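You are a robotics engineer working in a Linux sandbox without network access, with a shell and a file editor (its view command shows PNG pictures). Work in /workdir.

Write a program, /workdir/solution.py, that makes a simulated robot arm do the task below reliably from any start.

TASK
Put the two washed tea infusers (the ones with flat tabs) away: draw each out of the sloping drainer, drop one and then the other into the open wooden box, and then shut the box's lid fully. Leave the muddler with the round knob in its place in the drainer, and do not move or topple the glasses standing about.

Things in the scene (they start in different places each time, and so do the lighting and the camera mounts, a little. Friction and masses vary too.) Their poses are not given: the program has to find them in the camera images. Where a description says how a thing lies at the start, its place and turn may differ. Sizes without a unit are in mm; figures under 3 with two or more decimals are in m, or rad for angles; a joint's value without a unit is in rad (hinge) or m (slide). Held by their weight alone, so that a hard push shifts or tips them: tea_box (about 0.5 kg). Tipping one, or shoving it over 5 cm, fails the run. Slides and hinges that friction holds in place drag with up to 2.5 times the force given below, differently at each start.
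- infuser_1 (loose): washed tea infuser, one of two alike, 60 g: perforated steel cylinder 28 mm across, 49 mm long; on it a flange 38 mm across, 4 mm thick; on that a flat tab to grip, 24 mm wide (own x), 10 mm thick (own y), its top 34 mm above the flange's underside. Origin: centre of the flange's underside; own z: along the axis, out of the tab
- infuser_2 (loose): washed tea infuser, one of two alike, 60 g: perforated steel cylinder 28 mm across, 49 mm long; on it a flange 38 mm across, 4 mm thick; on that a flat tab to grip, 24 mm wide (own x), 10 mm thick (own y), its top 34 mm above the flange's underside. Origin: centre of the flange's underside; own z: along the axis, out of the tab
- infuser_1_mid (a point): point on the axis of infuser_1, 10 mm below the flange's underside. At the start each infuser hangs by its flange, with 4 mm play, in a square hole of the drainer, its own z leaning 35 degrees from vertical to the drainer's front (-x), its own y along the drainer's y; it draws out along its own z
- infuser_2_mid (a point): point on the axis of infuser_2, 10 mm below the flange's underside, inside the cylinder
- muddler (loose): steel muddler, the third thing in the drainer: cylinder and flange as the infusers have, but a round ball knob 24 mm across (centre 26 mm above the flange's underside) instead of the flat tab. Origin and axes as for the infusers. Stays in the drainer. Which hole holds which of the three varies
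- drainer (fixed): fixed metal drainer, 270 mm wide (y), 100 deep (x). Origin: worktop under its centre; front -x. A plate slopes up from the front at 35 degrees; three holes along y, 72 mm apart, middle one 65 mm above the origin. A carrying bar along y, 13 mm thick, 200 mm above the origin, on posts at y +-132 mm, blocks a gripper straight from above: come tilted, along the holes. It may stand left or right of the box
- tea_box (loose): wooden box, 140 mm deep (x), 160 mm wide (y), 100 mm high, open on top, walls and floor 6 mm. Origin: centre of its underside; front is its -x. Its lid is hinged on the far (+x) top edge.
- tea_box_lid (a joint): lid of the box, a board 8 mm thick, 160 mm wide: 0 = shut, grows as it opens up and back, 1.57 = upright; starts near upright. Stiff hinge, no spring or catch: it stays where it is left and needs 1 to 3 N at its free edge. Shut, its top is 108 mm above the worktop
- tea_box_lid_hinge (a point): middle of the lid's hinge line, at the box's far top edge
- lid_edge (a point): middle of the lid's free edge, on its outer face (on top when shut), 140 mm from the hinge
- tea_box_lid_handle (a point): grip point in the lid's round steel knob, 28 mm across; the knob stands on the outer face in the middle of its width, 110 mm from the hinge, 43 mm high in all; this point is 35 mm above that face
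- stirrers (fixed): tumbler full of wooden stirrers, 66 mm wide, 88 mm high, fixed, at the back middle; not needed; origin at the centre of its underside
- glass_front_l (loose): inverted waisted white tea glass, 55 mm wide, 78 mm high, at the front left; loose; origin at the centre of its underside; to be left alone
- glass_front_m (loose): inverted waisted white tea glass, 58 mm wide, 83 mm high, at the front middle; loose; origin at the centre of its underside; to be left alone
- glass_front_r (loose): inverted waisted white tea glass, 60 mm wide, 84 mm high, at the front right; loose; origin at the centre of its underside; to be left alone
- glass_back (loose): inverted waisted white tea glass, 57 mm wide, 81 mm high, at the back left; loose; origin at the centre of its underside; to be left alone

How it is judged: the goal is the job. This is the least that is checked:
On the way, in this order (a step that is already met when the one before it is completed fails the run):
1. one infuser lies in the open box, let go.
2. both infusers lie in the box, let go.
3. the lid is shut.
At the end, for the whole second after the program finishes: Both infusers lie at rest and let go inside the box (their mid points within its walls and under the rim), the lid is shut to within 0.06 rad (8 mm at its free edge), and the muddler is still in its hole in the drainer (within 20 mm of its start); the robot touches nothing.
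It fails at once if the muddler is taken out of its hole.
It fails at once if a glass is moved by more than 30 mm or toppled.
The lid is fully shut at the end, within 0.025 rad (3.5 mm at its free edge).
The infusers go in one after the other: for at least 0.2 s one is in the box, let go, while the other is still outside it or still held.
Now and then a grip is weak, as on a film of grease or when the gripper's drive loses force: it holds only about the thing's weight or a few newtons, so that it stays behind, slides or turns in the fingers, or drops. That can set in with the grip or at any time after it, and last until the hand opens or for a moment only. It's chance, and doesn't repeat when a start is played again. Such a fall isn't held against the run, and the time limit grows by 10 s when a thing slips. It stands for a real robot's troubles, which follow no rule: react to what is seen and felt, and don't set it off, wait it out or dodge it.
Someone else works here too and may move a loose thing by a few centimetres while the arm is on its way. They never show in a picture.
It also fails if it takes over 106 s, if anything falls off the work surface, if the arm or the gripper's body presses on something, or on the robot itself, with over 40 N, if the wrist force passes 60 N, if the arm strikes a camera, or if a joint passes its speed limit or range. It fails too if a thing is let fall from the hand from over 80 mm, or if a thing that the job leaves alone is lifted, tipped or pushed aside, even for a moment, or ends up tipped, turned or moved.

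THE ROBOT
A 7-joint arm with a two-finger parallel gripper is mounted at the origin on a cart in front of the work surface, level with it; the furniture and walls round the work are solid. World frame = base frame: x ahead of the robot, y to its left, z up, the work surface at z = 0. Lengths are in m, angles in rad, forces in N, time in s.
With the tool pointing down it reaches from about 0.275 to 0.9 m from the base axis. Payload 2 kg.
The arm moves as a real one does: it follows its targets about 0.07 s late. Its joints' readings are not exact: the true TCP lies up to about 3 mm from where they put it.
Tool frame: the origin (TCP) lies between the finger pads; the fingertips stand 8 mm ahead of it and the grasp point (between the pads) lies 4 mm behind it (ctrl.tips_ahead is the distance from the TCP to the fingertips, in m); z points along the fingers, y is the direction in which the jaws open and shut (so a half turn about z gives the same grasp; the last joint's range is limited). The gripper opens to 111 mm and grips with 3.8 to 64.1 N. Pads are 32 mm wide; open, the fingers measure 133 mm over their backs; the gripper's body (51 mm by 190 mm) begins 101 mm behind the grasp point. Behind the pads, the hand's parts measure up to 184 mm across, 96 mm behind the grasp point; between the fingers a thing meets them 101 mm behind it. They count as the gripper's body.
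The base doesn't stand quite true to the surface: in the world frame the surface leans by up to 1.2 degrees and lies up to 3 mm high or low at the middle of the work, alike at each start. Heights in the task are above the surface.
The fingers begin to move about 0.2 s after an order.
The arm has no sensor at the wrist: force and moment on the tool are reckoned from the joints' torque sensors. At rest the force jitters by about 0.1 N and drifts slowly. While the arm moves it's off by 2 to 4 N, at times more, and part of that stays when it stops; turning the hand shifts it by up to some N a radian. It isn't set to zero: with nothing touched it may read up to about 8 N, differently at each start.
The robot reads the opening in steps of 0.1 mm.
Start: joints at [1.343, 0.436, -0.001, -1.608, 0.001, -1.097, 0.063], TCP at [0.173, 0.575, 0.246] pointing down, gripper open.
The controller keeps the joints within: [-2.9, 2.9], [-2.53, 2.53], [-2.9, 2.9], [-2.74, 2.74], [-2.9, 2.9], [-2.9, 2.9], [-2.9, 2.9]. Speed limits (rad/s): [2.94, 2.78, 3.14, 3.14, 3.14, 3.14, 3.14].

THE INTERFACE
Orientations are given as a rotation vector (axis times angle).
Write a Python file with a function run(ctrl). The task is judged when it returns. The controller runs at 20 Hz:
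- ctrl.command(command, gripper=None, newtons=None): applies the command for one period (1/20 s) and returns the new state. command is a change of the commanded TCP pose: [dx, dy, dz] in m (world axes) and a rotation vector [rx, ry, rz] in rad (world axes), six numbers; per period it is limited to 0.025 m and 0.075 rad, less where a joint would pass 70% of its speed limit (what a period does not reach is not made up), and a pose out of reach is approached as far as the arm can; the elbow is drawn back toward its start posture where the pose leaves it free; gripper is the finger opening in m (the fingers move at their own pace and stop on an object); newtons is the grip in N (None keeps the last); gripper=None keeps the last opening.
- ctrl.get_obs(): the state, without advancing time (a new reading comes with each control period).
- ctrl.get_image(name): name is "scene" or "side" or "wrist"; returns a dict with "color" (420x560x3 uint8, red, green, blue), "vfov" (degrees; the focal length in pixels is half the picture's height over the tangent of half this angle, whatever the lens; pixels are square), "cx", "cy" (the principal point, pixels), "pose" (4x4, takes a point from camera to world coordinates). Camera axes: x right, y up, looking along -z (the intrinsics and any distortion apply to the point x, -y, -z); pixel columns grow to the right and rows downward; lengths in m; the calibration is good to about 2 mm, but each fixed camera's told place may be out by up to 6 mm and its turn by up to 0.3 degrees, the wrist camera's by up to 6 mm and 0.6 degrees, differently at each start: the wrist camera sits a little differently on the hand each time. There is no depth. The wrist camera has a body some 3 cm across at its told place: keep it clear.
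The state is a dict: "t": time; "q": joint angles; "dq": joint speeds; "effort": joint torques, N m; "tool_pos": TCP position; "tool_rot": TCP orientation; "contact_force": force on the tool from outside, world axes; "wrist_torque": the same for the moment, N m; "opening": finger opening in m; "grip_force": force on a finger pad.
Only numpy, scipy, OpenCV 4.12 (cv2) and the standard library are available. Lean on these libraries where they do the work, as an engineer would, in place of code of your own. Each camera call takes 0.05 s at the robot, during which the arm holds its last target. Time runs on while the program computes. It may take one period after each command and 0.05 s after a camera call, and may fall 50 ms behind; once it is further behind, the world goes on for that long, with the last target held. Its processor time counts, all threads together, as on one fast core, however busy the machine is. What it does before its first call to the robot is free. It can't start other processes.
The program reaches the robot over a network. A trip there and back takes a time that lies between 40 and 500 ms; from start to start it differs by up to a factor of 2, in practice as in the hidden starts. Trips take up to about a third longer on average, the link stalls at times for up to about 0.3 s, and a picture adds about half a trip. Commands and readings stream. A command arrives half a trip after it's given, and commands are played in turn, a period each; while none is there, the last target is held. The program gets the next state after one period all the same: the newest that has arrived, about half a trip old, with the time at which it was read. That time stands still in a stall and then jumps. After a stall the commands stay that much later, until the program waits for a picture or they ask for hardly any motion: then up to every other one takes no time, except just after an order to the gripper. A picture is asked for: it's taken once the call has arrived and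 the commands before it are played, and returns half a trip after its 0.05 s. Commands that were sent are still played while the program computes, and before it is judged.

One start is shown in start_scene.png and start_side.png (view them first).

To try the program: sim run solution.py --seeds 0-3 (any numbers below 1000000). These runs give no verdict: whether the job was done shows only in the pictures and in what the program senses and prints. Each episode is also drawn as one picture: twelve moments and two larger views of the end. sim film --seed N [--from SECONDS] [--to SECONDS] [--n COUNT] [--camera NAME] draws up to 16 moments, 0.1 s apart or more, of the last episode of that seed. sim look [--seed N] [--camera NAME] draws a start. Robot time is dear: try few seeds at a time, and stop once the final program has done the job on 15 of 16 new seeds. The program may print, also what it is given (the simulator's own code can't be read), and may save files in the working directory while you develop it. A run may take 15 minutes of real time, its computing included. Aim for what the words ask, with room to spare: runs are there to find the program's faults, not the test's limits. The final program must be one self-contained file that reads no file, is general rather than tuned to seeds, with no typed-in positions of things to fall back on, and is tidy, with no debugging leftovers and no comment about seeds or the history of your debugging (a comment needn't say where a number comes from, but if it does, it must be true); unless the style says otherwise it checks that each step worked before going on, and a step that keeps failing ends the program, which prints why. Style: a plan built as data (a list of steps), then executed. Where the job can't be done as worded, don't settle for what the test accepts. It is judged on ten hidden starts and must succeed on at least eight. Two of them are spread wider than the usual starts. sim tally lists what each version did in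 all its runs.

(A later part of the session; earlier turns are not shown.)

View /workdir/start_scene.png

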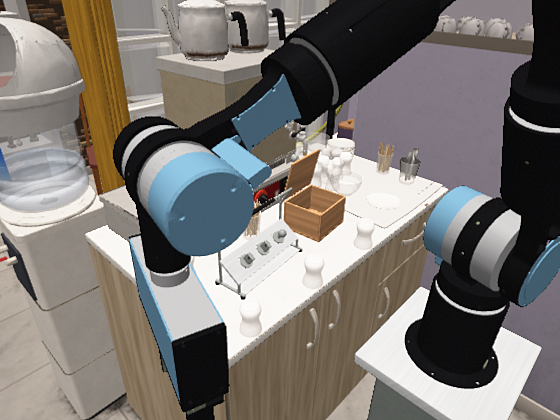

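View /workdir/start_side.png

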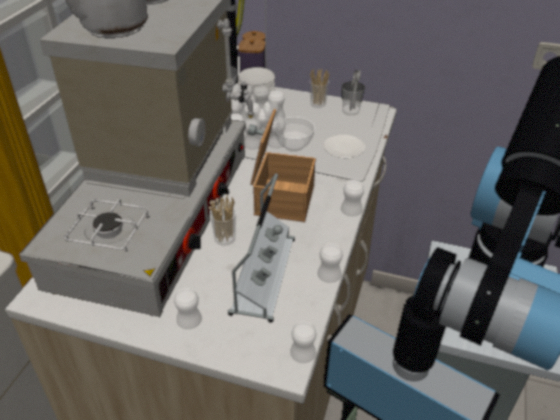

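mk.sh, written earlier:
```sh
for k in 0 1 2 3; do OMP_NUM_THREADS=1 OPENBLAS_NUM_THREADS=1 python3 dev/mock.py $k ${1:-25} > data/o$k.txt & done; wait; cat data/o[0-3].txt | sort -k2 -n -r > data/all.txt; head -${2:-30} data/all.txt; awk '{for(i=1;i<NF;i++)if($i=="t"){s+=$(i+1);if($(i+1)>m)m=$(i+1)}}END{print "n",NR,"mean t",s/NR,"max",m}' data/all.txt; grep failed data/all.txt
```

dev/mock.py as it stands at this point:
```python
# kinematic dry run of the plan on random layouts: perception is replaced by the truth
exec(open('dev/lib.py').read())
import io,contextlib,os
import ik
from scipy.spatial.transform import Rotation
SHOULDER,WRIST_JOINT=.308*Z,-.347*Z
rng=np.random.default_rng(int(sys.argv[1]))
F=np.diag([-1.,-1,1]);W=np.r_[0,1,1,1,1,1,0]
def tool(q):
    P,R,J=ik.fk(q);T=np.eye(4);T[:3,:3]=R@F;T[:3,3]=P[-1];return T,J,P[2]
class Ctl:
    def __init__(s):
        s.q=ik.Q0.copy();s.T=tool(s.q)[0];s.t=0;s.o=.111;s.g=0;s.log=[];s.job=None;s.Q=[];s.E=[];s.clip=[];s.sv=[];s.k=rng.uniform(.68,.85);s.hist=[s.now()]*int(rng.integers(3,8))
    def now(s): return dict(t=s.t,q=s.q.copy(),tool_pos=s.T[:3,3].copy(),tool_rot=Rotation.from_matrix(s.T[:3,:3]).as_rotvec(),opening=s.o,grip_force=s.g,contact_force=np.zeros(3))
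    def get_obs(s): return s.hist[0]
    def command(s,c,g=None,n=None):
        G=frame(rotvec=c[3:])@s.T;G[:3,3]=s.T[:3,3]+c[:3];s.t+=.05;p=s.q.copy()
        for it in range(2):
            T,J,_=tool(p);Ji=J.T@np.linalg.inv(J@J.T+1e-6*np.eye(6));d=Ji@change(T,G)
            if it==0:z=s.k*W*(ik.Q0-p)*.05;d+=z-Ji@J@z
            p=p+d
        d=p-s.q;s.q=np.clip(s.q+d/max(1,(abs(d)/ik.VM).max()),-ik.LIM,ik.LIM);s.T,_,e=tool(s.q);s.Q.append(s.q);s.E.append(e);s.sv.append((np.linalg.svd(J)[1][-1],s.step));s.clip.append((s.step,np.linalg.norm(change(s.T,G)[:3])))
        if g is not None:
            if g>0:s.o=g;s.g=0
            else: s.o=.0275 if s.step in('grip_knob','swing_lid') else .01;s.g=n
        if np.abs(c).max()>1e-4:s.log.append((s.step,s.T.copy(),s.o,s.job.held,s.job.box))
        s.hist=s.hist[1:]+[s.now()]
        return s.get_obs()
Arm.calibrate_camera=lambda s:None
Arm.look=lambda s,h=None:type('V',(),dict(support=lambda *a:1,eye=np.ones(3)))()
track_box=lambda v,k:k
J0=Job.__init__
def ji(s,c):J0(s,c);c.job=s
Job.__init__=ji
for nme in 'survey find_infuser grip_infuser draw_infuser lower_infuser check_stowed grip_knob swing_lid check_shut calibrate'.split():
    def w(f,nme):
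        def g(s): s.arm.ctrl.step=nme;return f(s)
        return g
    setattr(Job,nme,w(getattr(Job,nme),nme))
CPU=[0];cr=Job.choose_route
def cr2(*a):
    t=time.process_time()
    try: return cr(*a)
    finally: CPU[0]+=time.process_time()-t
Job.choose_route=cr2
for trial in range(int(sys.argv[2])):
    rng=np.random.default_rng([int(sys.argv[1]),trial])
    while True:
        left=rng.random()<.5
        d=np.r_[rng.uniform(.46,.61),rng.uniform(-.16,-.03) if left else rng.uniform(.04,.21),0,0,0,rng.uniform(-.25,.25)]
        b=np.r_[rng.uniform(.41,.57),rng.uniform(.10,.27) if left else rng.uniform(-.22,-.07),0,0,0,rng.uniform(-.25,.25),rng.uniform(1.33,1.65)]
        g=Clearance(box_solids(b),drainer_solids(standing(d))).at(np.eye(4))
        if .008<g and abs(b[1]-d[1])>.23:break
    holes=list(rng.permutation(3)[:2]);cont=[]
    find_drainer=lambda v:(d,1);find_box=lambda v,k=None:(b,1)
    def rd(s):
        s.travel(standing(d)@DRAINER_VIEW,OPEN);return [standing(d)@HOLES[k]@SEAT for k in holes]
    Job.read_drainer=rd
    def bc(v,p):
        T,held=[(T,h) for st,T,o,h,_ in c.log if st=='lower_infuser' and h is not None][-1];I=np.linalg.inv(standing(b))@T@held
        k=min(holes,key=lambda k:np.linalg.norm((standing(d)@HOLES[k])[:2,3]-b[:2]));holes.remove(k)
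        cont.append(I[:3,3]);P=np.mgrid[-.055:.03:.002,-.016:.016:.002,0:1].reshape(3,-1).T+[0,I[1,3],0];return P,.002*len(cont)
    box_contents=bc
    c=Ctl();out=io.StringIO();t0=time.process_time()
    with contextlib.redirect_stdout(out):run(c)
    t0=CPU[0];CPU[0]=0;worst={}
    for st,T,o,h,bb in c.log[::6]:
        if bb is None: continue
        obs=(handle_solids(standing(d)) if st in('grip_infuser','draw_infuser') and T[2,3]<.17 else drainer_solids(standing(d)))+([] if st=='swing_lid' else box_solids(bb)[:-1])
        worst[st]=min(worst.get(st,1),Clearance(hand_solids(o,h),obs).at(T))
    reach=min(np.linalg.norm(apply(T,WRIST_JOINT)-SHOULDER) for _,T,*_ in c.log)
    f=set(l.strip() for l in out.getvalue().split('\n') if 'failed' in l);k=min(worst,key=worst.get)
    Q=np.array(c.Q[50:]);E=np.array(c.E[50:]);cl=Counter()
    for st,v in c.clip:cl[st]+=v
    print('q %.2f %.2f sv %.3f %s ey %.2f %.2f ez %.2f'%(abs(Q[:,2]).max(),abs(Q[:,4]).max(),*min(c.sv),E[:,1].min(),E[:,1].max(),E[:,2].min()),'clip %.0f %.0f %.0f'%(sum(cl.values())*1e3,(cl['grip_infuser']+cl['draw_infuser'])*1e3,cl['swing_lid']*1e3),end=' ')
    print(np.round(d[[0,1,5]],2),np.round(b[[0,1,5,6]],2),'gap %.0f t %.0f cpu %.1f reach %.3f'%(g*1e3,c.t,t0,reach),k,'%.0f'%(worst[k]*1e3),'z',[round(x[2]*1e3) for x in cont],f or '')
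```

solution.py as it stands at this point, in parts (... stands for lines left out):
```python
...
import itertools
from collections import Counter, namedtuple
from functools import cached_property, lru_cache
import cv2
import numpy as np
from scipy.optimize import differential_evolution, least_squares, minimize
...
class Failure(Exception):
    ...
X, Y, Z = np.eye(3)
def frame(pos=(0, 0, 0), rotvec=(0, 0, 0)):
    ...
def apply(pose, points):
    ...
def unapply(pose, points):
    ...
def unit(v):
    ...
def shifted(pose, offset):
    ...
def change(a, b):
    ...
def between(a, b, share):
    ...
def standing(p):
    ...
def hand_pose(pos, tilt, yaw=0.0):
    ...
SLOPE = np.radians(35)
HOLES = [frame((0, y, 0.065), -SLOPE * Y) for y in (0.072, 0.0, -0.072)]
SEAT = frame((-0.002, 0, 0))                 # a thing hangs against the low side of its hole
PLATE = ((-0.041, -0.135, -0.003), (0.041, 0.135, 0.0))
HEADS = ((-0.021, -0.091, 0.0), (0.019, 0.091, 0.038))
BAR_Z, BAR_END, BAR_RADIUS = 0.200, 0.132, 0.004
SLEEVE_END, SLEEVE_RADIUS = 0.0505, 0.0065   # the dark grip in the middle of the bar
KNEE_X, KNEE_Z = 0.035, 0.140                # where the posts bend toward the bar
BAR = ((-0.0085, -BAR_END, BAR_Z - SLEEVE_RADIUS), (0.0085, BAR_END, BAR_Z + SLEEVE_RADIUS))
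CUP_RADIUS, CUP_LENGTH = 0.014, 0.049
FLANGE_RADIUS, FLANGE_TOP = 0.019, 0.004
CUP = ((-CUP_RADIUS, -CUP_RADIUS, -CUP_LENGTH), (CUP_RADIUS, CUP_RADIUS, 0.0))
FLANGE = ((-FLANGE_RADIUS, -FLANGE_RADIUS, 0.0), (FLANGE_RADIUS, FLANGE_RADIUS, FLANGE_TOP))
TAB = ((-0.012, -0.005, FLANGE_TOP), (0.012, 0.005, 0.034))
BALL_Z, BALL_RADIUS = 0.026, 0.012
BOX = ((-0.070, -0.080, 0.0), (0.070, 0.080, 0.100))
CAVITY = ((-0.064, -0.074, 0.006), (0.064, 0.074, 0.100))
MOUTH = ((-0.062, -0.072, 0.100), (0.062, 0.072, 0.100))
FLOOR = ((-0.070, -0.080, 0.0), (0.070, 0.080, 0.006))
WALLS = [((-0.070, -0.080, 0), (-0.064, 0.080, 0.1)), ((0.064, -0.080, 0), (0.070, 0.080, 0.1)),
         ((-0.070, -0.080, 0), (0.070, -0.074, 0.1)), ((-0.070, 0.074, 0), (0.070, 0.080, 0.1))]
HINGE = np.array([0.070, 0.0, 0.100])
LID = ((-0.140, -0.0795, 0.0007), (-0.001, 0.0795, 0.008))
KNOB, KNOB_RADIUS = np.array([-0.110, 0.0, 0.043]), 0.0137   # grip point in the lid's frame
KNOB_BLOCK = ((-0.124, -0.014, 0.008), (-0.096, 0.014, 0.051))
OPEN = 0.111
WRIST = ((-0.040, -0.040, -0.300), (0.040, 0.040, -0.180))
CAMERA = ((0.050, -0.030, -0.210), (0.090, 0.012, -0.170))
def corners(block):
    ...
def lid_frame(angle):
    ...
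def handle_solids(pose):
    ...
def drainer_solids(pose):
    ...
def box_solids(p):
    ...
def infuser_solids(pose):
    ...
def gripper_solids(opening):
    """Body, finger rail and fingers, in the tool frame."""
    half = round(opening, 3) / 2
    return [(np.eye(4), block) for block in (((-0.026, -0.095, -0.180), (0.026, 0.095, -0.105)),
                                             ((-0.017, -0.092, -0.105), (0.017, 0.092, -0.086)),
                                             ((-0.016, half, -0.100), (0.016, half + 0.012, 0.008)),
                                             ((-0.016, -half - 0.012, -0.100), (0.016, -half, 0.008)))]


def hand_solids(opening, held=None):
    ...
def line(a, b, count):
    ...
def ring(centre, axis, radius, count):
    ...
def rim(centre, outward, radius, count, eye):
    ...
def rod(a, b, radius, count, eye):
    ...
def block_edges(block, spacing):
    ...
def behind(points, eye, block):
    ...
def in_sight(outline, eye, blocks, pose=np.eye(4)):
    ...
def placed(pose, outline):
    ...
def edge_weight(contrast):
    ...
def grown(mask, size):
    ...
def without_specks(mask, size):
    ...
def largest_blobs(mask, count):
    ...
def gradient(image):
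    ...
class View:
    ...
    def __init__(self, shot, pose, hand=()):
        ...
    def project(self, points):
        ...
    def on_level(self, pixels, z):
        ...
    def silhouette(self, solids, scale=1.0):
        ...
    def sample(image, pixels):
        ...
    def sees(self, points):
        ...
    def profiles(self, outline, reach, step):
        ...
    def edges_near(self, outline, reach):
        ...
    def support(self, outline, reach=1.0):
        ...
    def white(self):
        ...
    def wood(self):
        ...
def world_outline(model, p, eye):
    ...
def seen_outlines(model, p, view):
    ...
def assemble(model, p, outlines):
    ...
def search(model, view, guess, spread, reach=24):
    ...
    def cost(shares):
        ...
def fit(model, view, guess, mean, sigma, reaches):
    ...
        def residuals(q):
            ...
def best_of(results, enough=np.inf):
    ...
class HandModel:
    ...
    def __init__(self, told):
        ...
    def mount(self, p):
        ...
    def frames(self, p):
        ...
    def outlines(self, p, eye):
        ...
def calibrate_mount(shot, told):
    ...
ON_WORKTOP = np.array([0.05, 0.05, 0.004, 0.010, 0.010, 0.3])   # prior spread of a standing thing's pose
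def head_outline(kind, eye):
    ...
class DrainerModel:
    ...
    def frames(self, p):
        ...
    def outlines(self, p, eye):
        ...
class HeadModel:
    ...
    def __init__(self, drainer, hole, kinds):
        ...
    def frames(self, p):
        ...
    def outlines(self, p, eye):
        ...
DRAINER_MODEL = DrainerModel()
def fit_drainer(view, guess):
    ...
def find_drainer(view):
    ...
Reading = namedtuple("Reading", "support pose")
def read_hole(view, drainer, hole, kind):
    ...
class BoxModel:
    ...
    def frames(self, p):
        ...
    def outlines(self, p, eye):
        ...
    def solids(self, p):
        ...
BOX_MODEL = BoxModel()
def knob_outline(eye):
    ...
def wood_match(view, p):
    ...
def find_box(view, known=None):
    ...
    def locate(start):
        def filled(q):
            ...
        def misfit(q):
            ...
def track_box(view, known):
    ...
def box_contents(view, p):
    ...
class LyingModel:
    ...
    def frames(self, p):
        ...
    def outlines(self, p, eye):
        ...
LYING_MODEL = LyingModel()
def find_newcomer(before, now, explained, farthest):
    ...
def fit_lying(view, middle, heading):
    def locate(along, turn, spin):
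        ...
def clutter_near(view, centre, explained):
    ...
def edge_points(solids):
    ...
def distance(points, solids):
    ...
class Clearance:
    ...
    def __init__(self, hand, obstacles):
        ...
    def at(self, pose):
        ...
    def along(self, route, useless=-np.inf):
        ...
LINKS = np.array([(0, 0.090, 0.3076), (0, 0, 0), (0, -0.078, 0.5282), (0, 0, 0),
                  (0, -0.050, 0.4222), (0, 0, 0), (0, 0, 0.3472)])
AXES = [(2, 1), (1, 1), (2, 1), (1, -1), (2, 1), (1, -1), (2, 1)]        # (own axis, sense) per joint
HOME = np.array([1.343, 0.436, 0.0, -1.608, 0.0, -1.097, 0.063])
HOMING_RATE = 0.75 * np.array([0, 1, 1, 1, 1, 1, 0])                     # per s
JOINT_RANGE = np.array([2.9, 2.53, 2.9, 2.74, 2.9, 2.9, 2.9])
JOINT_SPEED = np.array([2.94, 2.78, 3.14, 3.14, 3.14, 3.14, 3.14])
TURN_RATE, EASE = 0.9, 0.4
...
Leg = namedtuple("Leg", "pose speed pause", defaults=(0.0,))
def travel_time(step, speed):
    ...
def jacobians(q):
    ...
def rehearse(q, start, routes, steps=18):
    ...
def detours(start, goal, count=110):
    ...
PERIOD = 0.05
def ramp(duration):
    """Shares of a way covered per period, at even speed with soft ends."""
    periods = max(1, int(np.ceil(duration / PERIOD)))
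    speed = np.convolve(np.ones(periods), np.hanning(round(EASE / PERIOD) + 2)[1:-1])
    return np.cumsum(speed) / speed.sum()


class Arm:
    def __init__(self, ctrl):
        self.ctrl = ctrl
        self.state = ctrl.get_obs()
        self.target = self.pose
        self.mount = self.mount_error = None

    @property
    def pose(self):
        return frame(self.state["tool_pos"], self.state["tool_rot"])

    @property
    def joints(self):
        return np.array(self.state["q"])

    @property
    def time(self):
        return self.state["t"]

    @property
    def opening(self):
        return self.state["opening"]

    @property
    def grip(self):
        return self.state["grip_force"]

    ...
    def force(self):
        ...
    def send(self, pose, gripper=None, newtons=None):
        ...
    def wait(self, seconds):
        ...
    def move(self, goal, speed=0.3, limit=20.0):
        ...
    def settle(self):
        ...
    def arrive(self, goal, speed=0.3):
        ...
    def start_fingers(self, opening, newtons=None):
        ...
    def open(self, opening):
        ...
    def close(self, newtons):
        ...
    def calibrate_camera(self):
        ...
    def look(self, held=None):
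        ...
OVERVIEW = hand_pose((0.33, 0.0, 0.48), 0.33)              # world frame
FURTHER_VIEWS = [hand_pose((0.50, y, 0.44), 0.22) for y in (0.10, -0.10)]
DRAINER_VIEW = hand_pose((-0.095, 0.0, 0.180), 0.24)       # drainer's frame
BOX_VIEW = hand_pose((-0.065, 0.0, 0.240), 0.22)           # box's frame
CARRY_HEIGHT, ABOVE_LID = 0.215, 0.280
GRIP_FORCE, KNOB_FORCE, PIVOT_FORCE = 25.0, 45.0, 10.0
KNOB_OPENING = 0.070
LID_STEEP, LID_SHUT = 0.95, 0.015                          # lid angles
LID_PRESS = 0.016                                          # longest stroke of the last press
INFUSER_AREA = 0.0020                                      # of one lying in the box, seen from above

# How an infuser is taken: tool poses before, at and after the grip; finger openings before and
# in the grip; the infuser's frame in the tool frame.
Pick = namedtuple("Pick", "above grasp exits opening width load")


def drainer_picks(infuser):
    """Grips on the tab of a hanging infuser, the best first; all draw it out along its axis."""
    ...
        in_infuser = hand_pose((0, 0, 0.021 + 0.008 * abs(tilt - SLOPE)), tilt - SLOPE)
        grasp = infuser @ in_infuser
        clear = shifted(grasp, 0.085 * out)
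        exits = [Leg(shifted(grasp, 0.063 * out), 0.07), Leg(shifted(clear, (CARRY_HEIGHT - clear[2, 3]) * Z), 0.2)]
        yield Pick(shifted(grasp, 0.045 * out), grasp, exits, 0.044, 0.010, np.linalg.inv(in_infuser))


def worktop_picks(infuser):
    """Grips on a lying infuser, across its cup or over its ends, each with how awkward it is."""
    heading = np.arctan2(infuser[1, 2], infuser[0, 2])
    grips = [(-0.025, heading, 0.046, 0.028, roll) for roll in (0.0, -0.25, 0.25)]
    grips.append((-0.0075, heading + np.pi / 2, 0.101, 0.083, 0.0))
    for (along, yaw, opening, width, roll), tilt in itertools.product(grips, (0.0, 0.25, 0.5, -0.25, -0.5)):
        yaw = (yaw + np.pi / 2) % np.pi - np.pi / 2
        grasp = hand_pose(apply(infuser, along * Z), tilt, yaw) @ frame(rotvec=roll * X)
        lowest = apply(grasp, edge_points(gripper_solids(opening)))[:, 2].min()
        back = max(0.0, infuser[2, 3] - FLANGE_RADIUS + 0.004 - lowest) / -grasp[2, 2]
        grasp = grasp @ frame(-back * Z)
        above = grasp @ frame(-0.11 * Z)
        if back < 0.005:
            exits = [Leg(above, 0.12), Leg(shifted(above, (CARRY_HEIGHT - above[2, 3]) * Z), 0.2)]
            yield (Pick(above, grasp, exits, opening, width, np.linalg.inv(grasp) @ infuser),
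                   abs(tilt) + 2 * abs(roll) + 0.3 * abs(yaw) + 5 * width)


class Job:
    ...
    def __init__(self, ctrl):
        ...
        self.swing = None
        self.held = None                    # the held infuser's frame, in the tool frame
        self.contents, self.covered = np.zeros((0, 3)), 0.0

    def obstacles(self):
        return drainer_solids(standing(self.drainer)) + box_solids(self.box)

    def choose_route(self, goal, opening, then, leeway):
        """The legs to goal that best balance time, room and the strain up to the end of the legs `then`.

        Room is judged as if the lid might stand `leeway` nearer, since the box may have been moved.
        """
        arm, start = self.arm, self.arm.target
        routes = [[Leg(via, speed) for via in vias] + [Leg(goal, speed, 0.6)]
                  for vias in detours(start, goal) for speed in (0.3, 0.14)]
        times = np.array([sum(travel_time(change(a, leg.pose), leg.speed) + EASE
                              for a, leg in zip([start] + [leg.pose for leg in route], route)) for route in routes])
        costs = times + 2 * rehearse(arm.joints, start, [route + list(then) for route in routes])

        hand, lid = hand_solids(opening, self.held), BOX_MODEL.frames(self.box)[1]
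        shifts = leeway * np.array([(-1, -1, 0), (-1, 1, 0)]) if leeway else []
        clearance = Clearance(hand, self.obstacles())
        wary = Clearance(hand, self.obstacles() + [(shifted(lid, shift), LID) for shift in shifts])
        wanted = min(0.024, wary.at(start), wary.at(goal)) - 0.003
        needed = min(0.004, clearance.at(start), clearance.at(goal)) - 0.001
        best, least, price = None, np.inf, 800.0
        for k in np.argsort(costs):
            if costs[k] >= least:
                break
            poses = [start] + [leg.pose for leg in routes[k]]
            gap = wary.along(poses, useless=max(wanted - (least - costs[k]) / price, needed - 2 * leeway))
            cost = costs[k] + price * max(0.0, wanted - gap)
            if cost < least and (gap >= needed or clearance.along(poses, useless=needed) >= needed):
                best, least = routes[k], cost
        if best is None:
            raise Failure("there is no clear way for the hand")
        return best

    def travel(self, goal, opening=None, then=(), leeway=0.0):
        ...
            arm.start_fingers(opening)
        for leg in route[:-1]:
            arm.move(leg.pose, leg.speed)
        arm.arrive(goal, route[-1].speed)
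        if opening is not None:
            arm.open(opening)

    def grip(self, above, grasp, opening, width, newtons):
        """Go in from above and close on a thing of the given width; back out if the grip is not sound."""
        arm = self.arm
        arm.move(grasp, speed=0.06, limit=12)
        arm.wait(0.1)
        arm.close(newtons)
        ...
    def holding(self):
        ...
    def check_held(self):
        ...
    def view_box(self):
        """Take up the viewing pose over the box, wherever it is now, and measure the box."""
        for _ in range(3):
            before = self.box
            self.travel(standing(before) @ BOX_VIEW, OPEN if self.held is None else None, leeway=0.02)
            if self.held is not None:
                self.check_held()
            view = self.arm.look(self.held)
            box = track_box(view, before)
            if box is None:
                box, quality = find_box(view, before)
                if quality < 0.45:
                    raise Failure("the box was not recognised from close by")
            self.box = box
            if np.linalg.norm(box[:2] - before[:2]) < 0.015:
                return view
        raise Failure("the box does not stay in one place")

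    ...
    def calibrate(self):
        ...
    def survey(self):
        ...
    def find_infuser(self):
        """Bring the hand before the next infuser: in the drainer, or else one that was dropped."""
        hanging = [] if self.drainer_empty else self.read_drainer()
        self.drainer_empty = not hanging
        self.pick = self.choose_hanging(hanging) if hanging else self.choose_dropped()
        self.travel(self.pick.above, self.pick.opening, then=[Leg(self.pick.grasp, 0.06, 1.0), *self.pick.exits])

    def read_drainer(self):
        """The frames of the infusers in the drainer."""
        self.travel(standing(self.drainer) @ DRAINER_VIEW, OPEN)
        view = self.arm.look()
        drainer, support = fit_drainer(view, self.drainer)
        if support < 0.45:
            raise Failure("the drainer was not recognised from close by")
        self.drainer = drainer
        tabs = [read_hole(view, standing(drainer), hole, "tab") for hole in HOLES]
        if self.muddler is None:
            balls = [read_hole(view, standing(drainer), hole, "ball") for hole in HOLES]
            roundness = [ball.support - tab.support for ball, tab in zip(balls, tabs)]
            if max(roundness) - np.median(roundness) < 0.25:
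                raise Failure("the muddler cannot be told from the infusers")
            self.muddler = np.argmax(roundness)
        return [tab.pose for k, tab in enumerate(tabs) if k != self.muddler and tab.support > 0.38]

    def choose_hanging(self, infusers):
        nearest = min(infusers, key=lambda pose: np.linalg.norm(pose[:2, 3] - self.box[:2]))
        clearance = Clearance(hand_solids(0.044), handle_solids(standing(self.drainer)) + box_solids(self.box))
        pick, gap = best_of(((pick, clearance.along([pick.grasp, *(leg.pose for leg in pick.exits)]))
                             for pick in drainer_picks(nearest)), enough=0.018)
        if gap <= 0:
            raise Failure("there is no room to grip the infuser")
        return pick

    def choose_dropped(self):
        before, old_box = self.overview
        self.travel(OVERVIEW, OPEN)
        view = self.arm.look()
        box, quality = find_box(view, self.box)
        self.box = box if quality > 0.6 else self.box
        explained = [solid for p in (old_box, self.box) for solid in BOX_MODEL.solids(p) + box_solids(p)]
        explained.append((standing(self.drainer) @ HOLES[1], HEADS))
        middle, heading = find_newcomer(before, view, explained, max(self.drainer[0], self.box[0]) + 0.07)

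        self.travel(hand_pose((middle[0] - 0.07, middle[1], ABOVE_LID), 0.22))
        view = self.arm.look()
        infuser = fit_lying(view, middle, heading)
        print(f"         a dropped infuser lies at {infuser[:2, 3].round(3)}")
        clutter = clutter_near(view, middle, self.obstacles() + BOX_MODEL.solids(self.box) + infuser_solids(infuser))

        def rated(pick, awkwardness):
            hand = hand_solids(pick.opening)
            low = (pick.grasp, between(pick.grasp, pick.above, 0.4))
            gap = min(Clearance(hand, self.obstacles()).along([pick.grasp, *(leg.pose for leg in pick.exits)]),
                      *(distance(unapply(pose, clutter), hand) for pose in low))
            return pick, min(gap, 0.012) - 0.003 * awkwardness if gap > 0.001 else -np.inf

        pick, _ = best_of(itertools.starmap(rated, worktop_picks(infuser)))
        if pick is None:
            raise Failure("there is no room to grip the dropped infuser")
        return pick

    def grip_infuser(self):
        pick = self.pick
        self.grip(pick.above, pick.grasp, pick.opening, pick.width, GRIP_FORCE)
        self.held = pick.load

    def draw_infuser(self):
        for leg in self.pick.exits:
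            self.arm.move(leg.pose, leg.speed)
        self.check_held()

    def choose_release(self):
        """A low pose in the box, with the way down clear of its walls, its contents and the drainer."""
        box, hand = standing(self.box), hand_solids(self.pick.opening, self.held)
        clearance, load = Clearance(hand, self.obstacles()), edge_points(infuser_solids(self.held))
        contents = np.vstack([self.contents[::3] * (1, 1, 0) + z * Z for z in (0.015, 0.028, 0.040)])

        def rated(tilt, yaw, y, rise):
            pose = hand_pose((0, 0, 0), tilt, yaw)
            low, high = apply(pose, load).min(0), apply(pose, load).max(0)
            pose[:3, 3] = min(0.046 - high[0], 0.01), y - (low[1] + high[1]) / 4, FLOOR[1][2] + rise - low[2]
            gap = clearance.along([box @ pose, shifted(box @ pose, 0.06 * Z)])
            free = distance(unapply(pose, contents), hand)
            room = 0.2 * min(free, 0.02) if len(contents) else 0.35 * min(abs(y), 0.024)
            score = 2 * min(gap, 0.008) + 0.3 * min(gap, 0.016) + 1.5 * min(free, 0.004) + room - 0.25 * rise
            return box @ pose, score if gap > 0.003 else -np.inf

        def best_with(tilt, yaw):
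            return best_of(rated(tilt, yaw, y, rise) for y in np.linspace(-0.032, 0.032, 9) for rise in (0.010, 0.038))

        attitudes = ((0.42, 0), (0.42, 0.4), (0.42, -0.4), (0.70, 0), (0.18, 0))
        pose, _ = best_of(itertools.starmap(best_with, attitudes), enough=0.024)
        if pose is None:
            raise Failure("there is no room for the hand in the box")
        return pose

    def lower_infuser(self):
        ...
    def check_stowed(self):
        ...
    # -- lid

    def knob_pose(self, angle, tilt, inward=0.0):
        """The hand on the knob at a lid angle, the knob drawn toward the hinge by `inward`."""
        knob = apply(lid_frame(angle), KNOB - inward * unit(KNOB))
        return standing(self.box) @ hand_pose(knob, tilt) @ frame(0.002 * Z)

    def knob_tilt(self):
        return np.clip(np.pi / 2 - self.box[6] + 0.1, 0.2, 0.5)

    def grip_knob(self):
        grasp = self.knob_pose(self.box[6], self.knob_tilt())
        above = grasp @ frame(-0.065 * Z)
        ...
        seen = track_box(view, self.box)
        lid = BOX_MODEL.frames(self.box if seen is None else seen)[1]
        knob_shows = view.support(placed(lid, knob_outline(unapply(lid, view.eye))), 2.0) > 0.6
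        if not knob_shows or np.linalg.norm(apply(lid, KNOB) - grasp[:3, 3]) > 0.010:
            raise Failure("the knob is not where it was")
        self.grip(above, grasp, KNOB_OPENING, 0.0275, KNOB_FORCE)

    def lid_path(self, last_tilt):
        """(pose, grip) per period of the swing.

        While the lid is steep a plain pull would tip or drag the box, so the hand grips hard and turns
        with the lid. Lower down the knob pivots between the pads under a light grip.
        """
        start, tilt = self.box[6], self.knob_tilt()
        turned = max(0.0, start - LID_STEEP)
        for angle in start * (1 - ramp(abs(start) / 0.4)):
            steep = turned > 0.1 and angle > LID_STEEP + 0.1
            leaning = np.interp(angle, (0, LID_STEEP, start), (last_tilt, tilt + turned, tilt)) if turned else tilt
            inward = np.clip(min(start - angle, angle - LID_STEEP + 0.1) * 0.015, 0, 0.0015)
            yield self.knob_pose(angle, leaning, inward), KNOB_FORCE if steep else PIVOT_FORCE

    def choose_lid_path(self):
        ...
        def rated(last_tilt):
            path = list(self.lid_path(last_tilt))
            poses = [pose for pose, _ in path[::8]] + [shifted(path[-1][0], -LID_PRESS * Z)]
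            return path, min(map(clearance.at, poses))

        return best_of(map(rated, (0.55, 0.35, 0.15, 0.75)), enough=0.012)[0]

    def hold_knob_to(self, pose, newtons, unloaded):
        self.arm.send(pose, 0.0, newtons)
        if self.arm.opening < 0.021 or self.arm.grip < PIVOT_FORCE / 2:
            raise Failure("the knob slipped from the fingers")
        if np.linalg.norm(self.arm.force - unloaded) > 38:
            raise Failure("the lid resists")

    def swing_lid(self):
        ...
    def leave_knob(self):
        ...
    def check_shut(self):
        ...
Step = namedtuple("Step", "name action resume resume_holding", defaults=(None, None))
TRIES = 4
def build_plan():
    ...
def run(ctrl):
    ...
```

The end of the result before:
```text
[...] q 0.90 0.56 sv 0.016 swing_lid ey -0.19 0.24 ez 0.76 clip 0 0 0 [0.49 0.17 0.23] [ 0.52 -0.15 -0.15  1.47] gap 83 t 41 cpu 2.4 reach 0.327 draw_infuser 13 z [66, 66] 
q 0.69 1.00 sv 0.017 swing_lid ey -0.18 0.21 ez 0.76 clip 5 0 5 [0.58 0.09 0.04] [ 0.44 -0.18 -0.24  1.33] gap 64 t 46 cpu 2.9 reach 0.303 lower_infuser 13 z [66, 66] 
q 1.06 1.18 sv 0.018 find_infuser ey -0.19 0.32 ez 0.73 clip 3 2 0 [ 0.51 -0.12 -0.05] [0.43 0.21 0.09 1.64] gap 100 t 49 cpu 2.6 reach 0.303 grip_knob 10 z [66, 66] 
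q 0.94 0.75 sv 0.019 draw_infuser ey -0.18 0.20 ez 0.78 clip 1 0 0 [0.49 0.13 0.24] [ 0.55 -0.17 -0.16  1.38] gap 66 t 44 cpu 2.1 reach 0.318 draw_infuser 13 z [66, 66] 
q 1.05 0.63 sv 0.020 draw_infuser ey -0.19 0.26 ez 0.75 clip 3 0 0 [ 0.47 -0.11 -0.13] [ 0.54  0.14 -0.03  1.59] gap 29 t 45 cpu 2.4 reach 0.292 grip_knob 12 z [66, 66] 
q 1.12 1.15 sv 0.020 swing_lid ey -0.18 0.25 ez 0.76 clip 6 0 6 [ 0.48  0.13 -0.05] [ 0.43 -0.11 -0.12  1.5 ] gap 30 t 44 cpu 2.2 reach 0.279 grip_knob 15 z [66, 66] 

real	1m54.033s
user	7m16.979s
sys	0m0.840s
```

```bash
cd /workdir; python3 - <<'E'
s=open('solution.py').read()
def rep(a,b):
    global s
    assert s.count(a)>=1,a
    s=s.replace(a,b)
def cut(a,b,new):
    global s
    i=s.index(a);j=s.index(b,i);s=s[:i]+new+s[j:]
rep("((-0.017, -0.092, -0.105), (0.017, 0.092, -0.086))","((-0.017, -half - 0.038, -0.105), (0.017, half + 0.038, -0.086))")
cut("# How an infuser is taken","def worktop_picks",'''# How an infuser is taken: tool poses before and at the grip, the legs after it, the finger openings
# before and in the grip, the infuser's frame in the tool frame, and the hand's tilt for letting go.
Pick = namedtuple("Pick", "above grasp exits opening width load release_tilt")

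# One way of doing a thing: the pose it starts from, the legs that follow, and its drawback in seconds.
Option = namedtuple("Option", "choice above opening then drawback", defaults=(None, (), 0.0))


def crowding(gap, wanted):
    """The drawback, in seconds, of having less room than wanted."""
    return 600 * max(0.0, wanted - gap)


def drainer_picks(hanging):
    """Grips on the tab of a hanging infuser, the plainest first; all draw it out along its axis.

    The flat tab allows any tilt of the hand, and the play in the hole a slight lean to the side.
    """
    upright = [(tilt, 0.0) for tilt in (0.52, 0.70, 0.40, 0.85, 0.30)]
    for tilt, lean in upright + list(itertools.product((0.52, 0.80, 0.36), (0.14, -0.14))):
        infuser = hanging @ frame(FLANGE_RADIUS * abs(lean) * Z, lean * X)
        in_infuser = hand_pose((0, 0, 0.021 + 0.008 * abs(tilt - SLOPE)), tilt - SLOPE)
        grasp, out = infuser @ in_infuser, infuser[:3, 2]
        raised = shifted(grasp, 0.085 * out)
        raised[2, 3] = CARRY_HEIGHT
        exits = [Leg(shifted(grasp, 0.063 * out), 0.07), Leg(raised, 0.2)]
        yield Pick(shifted(grasp, 0.045 * out), grasp, exits, 0.044, 0.010, np.linalg.inv(in_infuser), tilt - 0.1)


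''')
rep("np.linalg.inv(grasp) @ infuser),","np.linalg.inv(grasp) @ infuser, 0.3),")
cut("    def choose_route","    def grip(self",'''    def choose_route(self, option, leeway):
        """The legs to an option's start that best balance time, room and the strain to the option's end.

        Returns them with minus their drawback. Room is judged as if the lid might stand `leeway` nearer.
        """
        start, goal = self.arm.target, option.above
        routes = [[Leg(via, speed) for via in vias] + [Leg(goal, speed, 0.6)]
                  for vias in detours(start, goal) for speed in (0.3, 0.14)]
        times = np.array([sum(travel_time(change(a, leg.pose), leg.speed) + EASE
                              for a, leg in zip([start] + [leg.pose for leg in route], route)) for route in routes])
        costs = times - times.min() + 2 * rehearse(self.arm.joints, start, [route + list(option.then) for route in routes])

        hand, lid = hand_solids(max(self.arm.opening, option.opening or 0), self.held), BOX_MODEL.frames(self.box)[1]
        shifts = leeway * np.array([(-1, -1, 0), (-1, 1, 0)]) if leeway else []
        clearance = Clearance(hand, self.obstacles())
        wary = Clearance(hand, self.obstacles() + [(shifted(lid, shift), LID) for shift in shifts])
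        wanted = min(0.024, wary.at(start), wary.at(goal)) - 0.003
        needed = min(0.004, clearance.at(start), clearance.at(goal)) - 0.001
        best, least = None, np.inf
        for k in np.argsort(costs):
            if costs[k] >= least:
                break
            poses = [start] + [leg.pose for leg in routes[k]]
            gap = wary.along(poses, useless=max(wanted - (least - costs[k]) / crowding(0, 1), needed - 2 * leeway))
            cost = costs[k] + crowding(gap, wanted)
            if cost < least and (gap >= needed or clearance.along(poses, useless=needed) >= needed):
                best, least = routes[k], cost
        return best, -least

    def approach(self, options, leeway=0.0):
        """Go to the start of the first option that is easy, or else of the least awkward; returns its choice."""
        arm = self.arm
        if np.linalg.norm(change(arm.target, arm.pose)[:3]) > 0.004:
            arm.target = arm.settle()
        chosen, route, least = None, None, np.inf
        for option in options:
            if option.drawback < least:
                legs, merit = self.choose_route(option, leeway)
                if option.drawback - merit < least:
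                    chosen, route, least = option, legs, option.drawback - merit
            if least < 2.5:
                break
        if route is None:
            raise Failure("there is no room for the hand")
        if chosen.opening is not None:
            arm.start_fingers(chosen.opening)
        for leg in route[:-1]:
            arm.move(leg.pose, leg.speed)
        arm.arrive(chosen.above, route[-1].speed)
        if chosen.opening is not None:
            arm.open(chosen.opening)
        return chosen.choice

    def travel(self, goal, opening=None, leeway=0.0):
        self.approach([Option(None, goal, opening)], leeway)

''')
rep("Returns them with minus their drawback.","Returns them with their drawback.");rep("return best, -least","return best, least")
rep('''                legs, merit = self.choose_route(option, leeway)
                if option.drawback - merit < least:
                    chosen, route, least = option, legs, option.drawback - merit''','''                legs, drawback = self.choose_route(option, leeway)
                if option.drawback + drawback < least:
                    chosen, route, least = option, legs, option.drawback + drawback''')
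cut("        self.pick = self.choose_hanging","    def read_drainer",'''        picks = self.hanging_picks(hanging) if hanging else self.dropped_picks()
        self.pick = self.approach(Option(pick, pick.above, pick.opening, [Leg(pick.grasp, 0.06, 1.0), *pick.exits], drawback)
                                  for pick, drawback in picks)

''')
cut("    def choose_hanging","    def choose_dropped",'''    def hanging_picks(self, infusers):
        """(pick, drawback) for the infuser nearest the box."""
        nearest = min(infusers, key=lambda pose: np.linalg.norm(pose[:2, 3] - self.box[:2]))
        clearance = Clearance(hand_solids(0.044), handle_solids(standing(self.drainer)) + box_solids(self.box))
        for rank, pick in enumerate(drainer_picks(nearest)):
            gap = clearance.along([pick.grasp, *(leg.pose for leg in pick.exits)], useless=0.001)
            if gap > 0.001:
                yield pick, crowding(gap, 0.016) + (0.2 * rank if rank < 5 else 4.0)

''')
rep("    def choose_dropped(self):\n",'    def dropped_picks(self):\n        """Find an infuser on the worktop; returns (pick, drawback) for the best grips on it."""\n')
cut("        def rated(pick, awkwardness)","    def grip_infuser",'''        picks = []
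        for pick, awkwardness in worktop_picks(infuser):
            hand = hand_solids(pick.opening)
            low = (pick.grasp, between(pick.grasp, pick.above, 0.3))
            gap = min(Clearance(hand, self.obstacles()).along([pick.grasp, *(leg.pose for leg in pick.exits)], 0.001),
                      *(distance(unapply(pose, clutter), hand) for pose in low))
            if gap > 0.001:
                picks.append((pick, crowding(gap, 0.012) + 2 * awkwardness))
        return sorted(picks, key=lambda entry: entry[1])[:5]

''')
rep("infuser_solids(infuser))\n\n        picks","infuser_solids(infuser))\n        picks")
cut("    def choose_release","        self.check_held()\n        seen = track_box(arm.look(self.held)",'''    def releases(self):
        """Options for letting go low in the box, clear of its walls, its contents and the drainer."""
        box, hand = standing(self.box), hand_solids(self.pick.opening, self.held)
        clearance, load = Clearance(hand, self.obstacles()), edge_points(infuser_solids(self.held))
        contents = np.vstack([self.contents[::3] * (1, 1, 0) + z * Z for z in (0.015, 0.028, 0.040)])

        def rated(attitude, y, rise):
            low, high = apply(attitude, load).min(0), apply(attitude, load).max(0)
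            pose = shifted(attitude, (min(0.046 - high[0], 0.01), y - (low[1] + high[1]) / 4, FLOOR[1][2] + rise - low[2]))
            gap = clearance.along([box @ pose, shifted(box @ pose, 0.06 * Z)], useless=0.003)
            if len(contents):
                free = distance(unapply(pose, contents), hand)
                in_the_way = crowding(free, 0.003) + 0.1 * crowding(free, 0.015)
            else:
                in_the_way = 0.2 * crowding(abs(y), 0.024)
            drawback = crowding(gap, 0.008) + 0.2 * crowding(gap, 0.016) + in_the_way + 120 * (rise - 0.010)
            return box @ pose, -drawback if gap > 0.003 else -np.inf

        for tilt, yaw in ((0, 0), (-0.12, 0), (0, 0.4), (0, -0.4), (0.25, 0), (-0.25, 0)):
            attitude = hand_pose((0, 0, 0), self.pick.release_tilt + tilt, yaw)
            pose, merit = best_of(rated(attitude, y, rise) for y in np.linspace(-0.032, 0.032, 9) for rise in (0.010, 0.038))
            if pose is not None:
                above = shifted(pose, 0.115 * Z)
                yield Option((above, pose), above, None, [Leg(pose, 0.09, 0.8), Leg(above, 0.2)], 4 * abs(tilt) - merit)

    def lower_infuser(self):
        arm = self.arm
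        above, release = self.approach(self.releases())
''')
cut("    def knob_tilt","        view = self.arm.look()\n        seen = track_box(view, self.box)\n        lid =",'''    def lid_path(self, tilt, steep, last_tilt):
        """(pose, grip) per period of the swing.

        While the lid is steep a plain pull would tip or drag the box, so the hand grips hard and turns
        with the lid. Lower down the knob pivots between the pads under a light grip.
        """
        start = self.box[6]
        for angle in start * (1 - ramp(abs(start) / 0.4)):
            if start > steep:
                leaning = np.interp(angle, (0, steep, start), (last_tilt, tilt + start - steep, tilt))
            else:
                leaning = last_tilt
            inward = np.clip(0.015 * min(start - angle, angle - steep + 0.1), 0, 0.0015)
            yield self.knob_pose(angle, leaning, inward), KNOB_FORCE if angle > steep + 0.1 else PIVOT_FORCE

    def swings(self):
        """Options for shutting the lid by its knob, the plainest first."""
        clearance = Clearance(hand_solids(KNOB_OPENING), drainer_solids(standing(self.drainer)))
        tilt = np.clip(np.pi / 2 - self.box[6] + 0.1, 0.2, 0.5)
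        for rank, (steep, last_tilt) in enumerate(((0.95, 0.55), (0.95, 0.35), (0.95, 0.8), (1.15, 0.35), (1.15, 0.15))):
            path = list(self.lid_path(tilt, steep, last_tilt))
            poses = [pose for pose, _ in path]
            pressed = shifted(poses[-1], -LID_PRESS * Z)
            gap = min(map(clearance.at, poses[::8] + [pressed]))
            if gap > 0:
                above = poses[0] @ frame(-0.065 * Z)
                legs = [Leg(poses[0], 0.06, 1.0), *(Leg(pose, 0.06) for pose in poses[16::20]), Leg(pressed, 0.06, 1.0),
                        Leg(pressed @ frame(-0.070 * Z), 0.15)]
                yield Option((above, path), above, KNOB_OPENING, legs, crowding(gap, 0.012) + 0.7 * rank)

    def grip_knob(self):
        above, self.swing = self.approach(self.swings())
        grasp = self.swing[0][0]
''')
cut("    def lid_path(self, last_tilt)","    def hold_knob_to","")
rep("LID_STEEP, LID_SHUT = 0.95, 0.015                          # lid angles","LID_SHUT = 0.015                                           # largest lid angle taken as shut")
open('solution.py','w').write(s)
s=open('dev/mock.py').read()
s=s.replace("cr=Job.choose_route","cr=Job.choose_route")
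open('dev/mock.py','w').write(s)
E
time bash dev/mk.sh 25 12; sort -k5 -n data/all.txt | head -16; echo; sort -k16 -n -r data/all.txt | head -3;  awk '{for(i=1;i<NF;i++)if($i=="cpu")print $(i+1)}' data/all.txt | sort -n | tail -5;awk '{for(i=1;i<NF;i++)if($i=="reach")print $(i+3),$(i+2)}' data/all.txt | sort -n | head -8
```

```text
q 1.18 0.55 sv 0.084 draw_infuser ey -0.19 0.36 ez 0.69 clip 0 0 0 [ 0.59 -0.06 -0.24] [ 0.5   0.17 -0.16  1.61] gap 18 t 43 cpu 3.1 reach 0.316 grip_infuser 6 z [66, 66] 
q 1.15 0.77 sv 0.069 grip_infuser ey -0.19 0.18 ez 0.78 clip 0 0 0 [ 0.47 -0.12  0.02] [0.44 0.12 0.07 1.44] gap 22 t 43 cpu 3.8 reach 0.263 grip_knob 16 z [66, 66] 
q 1.15 0.59 sv 0.087 check_shut ey -0.18 0.29 ez 0.75 clip 0 0 0 [ 0.55 -0.14 -0.11] [ 0.43  0.11 -0.12  1.55] gap 31 t 44 cpu 5.2 reach 0.278 grip_infuser 7 z [66, 66] 
q 1.13 0.33 sv 0.075 draw_infuser ey -0.18 0.23 ez 0.78 clip 0 0 0 [ 0.47 -0.04 -0.1 ] [0.43 0.23 0.24 1.56] gap 39 t 38 cpu 3.7 reach 0.287 grip_knob 13 z [66, 66] 
q 1.12 1.16 sv 0.092 check_shut ey -0.19 0.32 ez 0.73 clip 1 0 0 [ 0.48 -0.14  0.25] [0.42 0.17 0.03 1.64] gap 81 t 46 cpu 4.4 reach 0.282 grip_knob 10 z [66, 67] 
q 1.12 0.65 sv 0.071 find_infuser ey -0.19 0.36 ez 0.68 clip 0 0 0 [ 0.48 -0.1  -0.06] [ 0.41  0.24 -0.06  1.62] gap 100 t 46 cpu 3.3 reach 0.340 grip_knob 10 z [66, 66] 
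q 1.11 0.88 sv 0.073 lower_infuser ey -0.19 0.31 ez 0.74 clip 2 0 0 [0.46 0.17 0.02] [ 0.46 -0.1  -0.1   1.48] gap 47 t 43 cpu 3.8 reach 0.289 grip_knob 16 z [66, 66] 
q 1.11 0.84 sv 0.076 lower_infuser ey -0.19 0.28 ez 0.76 clip 0 0 0 [ 0.57 -0.14  0.18] [0.44 0.15 0.   1.59] gap 83 t 43 cpu 3.8 reach 0.285 grip_knob 12 z [66, 65] 
q 1.11 0.56 sv 0.060 swing_lid ey -0.18 0.25 ez 0.76 clip 0 0 0 [ 0.48  0.13 -0.05] [ 0.43 -0.11 -0.12  1.5 ] gap 30 t 41 cpu 5.0 reach 0.293 grip_knob 15 z [66, 67] 
q 1.10 1.33 sv 0.064 swing_lid ey -0.18 0.29 ez 0.74 clip 1 0 1 [ 0.49  0.12 -0.11] [ 0.47 -0.16  0.04  1.36] gap 49 t 41 cpu 3.3 reach 0.298 lower_infuser 15 z [66, 66] 
q 1.10 0.75 sv 0.078 draw_infuser ey -0.19 0.23 ez 0.76 clip 0 0 0 [ 0.6  -0.12  0.06] [0.43 0.17 0.05 1.47] gap 88 t 46 cpu 3.2 reach 0.286 grip_knob 16 z [65, 65] 
q 1.10 0.74 sv 0.070 draw_infuser ey -0.18 0.25 ez 0.76 clip 5 4 0 [ 0.48  0.11 -0.05] [ 0.5  -0.16  0.11  1.54] gap 50 t 43 cpu 4.8 reach 0.286 grip_knob 13 z [66, 66] 
n 100 mean t 42.63 max 48
q 1.08 1.31 sv 0.017 lower_infuser ey -0.19 0.28 ez 0.74 clip 8 8 0 [ 0.52 -0.08 -0.18] [ 0.43  0.16 -0.19  1.45] gap 13 t 46 cpu 5.6 reach 0.239 draw_infuser 7 z [67, 66] 
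q 1.04 0.89 sv 0.030 swing_lid ey -0.18 0.26 ez 0.76 clip 3 0 2 [0.49 0.12 0.08] [ 0.47 -0.13 -0.06  1.64] gap 29 t 46 cpu 5.1 reach 0.311 grip_knob 10 z [66, 66] 
q 0.77 0.76 sv 0.031 swing_lid ey -0.19 0.15 ez 0.77 clip 1 0 1 [0.55 0.16 0.22] [ 0.44 -0.19 -0.23  1.62] gap 100 t 45 cpu 4.2 reach 0.348 grip_knob 10 z [66, 66] 
q 1.01 0.58 sv 0.045 draw_infuser ey -0.19 0.37 ez 0.68 clip 0 0 0 [ 0.61 -0.07  0.03] [ 0.51  0.18 -0.14  1.59] gap 28 t 43 cpu 2.6 reach 0.302 grip_knob 12 z [66, 66] 
q 0.96 1.20 sv 0.051 lower_infuser ey -0.19 0.30 ez 0.74 clip 0 0 0 [ 0.57 -0.07  0.16] [ 0.46  0.25 -0.2   1.4 ] gap 96 t 41 cpu 4.6 reach 0.384 grip_knob 16 z [66, 66] 
q 0.68 0.81 sv 0.056 swing_lid ey -0.18 0.18 ez 0.76 clip 0 0 0 [0.61 0.08 0.08] [ 0.56 -0.2  -0.05  1.45] gap 56 t 42 cpu 3.4 reach 0.411 grip_knob 16 z [66, 66] 
q 1.11 0.56 sv 0.060 swing_lid ey -0.18 0.25 ez 0.76 clip 0 0 0 [ 0.48  0.13 -0.05] [ 0.43 -0.11 -0.12  1.5 ] gap 30 t 41 cpu 5.0 reach 0.293 grip_knob 15 z [66, 67] 
q 0.70 0.85 sv 0.061 grip_infuser ey -0.18 0.19 ez 0.76 clip 0 0 0 [ 0.49 -0.12  0.23] [0.55 0.2  0.19 1.57] gap 78 t 43 cpu 9.1 reach 0.337 grip_knob 12 z [66, 66] 
q 1.05 1.12 sv 0.061 lower_infuser ey -0.18 0.32 ez 0.72 clip 1 0 0 [ 0.51  0.16 -0.23] [ 0.41 -0.12  0.16  1.57] gap 58 t 46 cpu 4.2 reach 0.331 grip_knob 12 z [67, 66] 
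q 0.73 0.66 sv 0.062 lower_infuser ey -0.19 0.29 ez 0.73 clip 0 0 0 [ 0.57  0.19 -0.02] [ 0.45 -0.08 -0.05  1.39] gap 61 t 44 cpu 3.6 reach 0.325 grip_knob 16 z [66, 66] 
q 0.71 1.28 sv 0.063 lower_infuser ey -0.18 0.23 ez 0.76 clip 1 0 0 [0.54 0.18 0.23] [ 0.42 -0.18  0.14  1.33] gap 100 t 43 cpu 3.1 reach 0.316 lower_infuser 13 z [66, 66] 
q 0.94 0.39 sv 0.063 swing_lid ey -0.18 0.19 ez 0.77 clip 1 0 0 [0.49 0.13 0.24] [ 0.55 -0.17 -0.16  1.38] gap 66 t 44 cpu 4.1 reach 0.321 draw_infuser 13 z [66, 66] 
q 0.51 0.80 sv 0.064 lower_infuser ey -0.19 0.18 ez 0.76 clip 0 0 0 [0.59 0.14 0.24] [ 0.46 -0.1   0.05  1.47] gap 48 t 42 cpu 4.6 reach 0.341 grip_knob 16 z [66, 66] 
q 0.84 0.68 sv 0.064 grip_infuser ey -0.19 0.26 ez 0.76 clip 0 0 0 [ 0.47 -0.1   0.03] [ 0.54  0.21 -0.01  1.45] gap 93 t 42 cpu 6.4 reach 0.332 grip_infuser 13 z [66, 66] 
q 1.10 1.33 sv 0.064 swing_lid ey -0.18 0.29 ez 0.74 clip 1 0 1 [ 0.49  0.12 -0.11] [ 0.47 -0.16  0.04  1.36] gap 49 t 41 cpu 3.3 reach 0.298 lower_infuser 15 z [66, 66] 
q 0.71 1.34 sv 0.067 draw_infuser ey -0.19 0.20 ez 0.77 clip 1 0 0 [0.52 0.2  0.23] [ 0.46 -0.22  0.08  1.5 ] gap 100 t 45 cpu 3.0 reach 0.353 grip_knob 15 z [66, 66] 

q 1.18 0.55 sv 0.084 draw_infuser ey -0.19 0.36 ez 0.69 clip 0 0 0 [ 0.59 -0.06 -0.24] [ 0.5   0.17 -0.16  1.61] gap 18 t 43 cpu 3.1 reach 0.316 grip_infuser 6 z [66, 66] 
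q 1.15 0.77 sv 0.069 grip_infuser ey -0.19 0.18 ez 0.78 clip 0 0 0 [ 0.47 -0.12  0.02] [0.44 0.12 0.07 1.44] gap 22 t 43 cpu 3.8 reach 0.263 grip_knob 16 z [66, 66] 
q 1.15 0.59 sv 0.087 check_shut ey -0.18 0.29 ez 0.75 clip 0 0 0 [ 0.55 -0.14 -0.11] [ 0.43  0.11 -0.12  1.55] gap 31 t 44 cpu 5.2 reach 0.278 grip_infuser 7 z [66, 66] 
5.8
6.4
7.9
8.4
9.1
6 grip_infuser
7 draw_infuser
7 grip_infuser
9 lower_infuser
10 grip_knob
10 grip_knob
10 grip_knob
10 grip_knob

real	2m42.340s
user	10m25.716s
sys	0m0.943s
```

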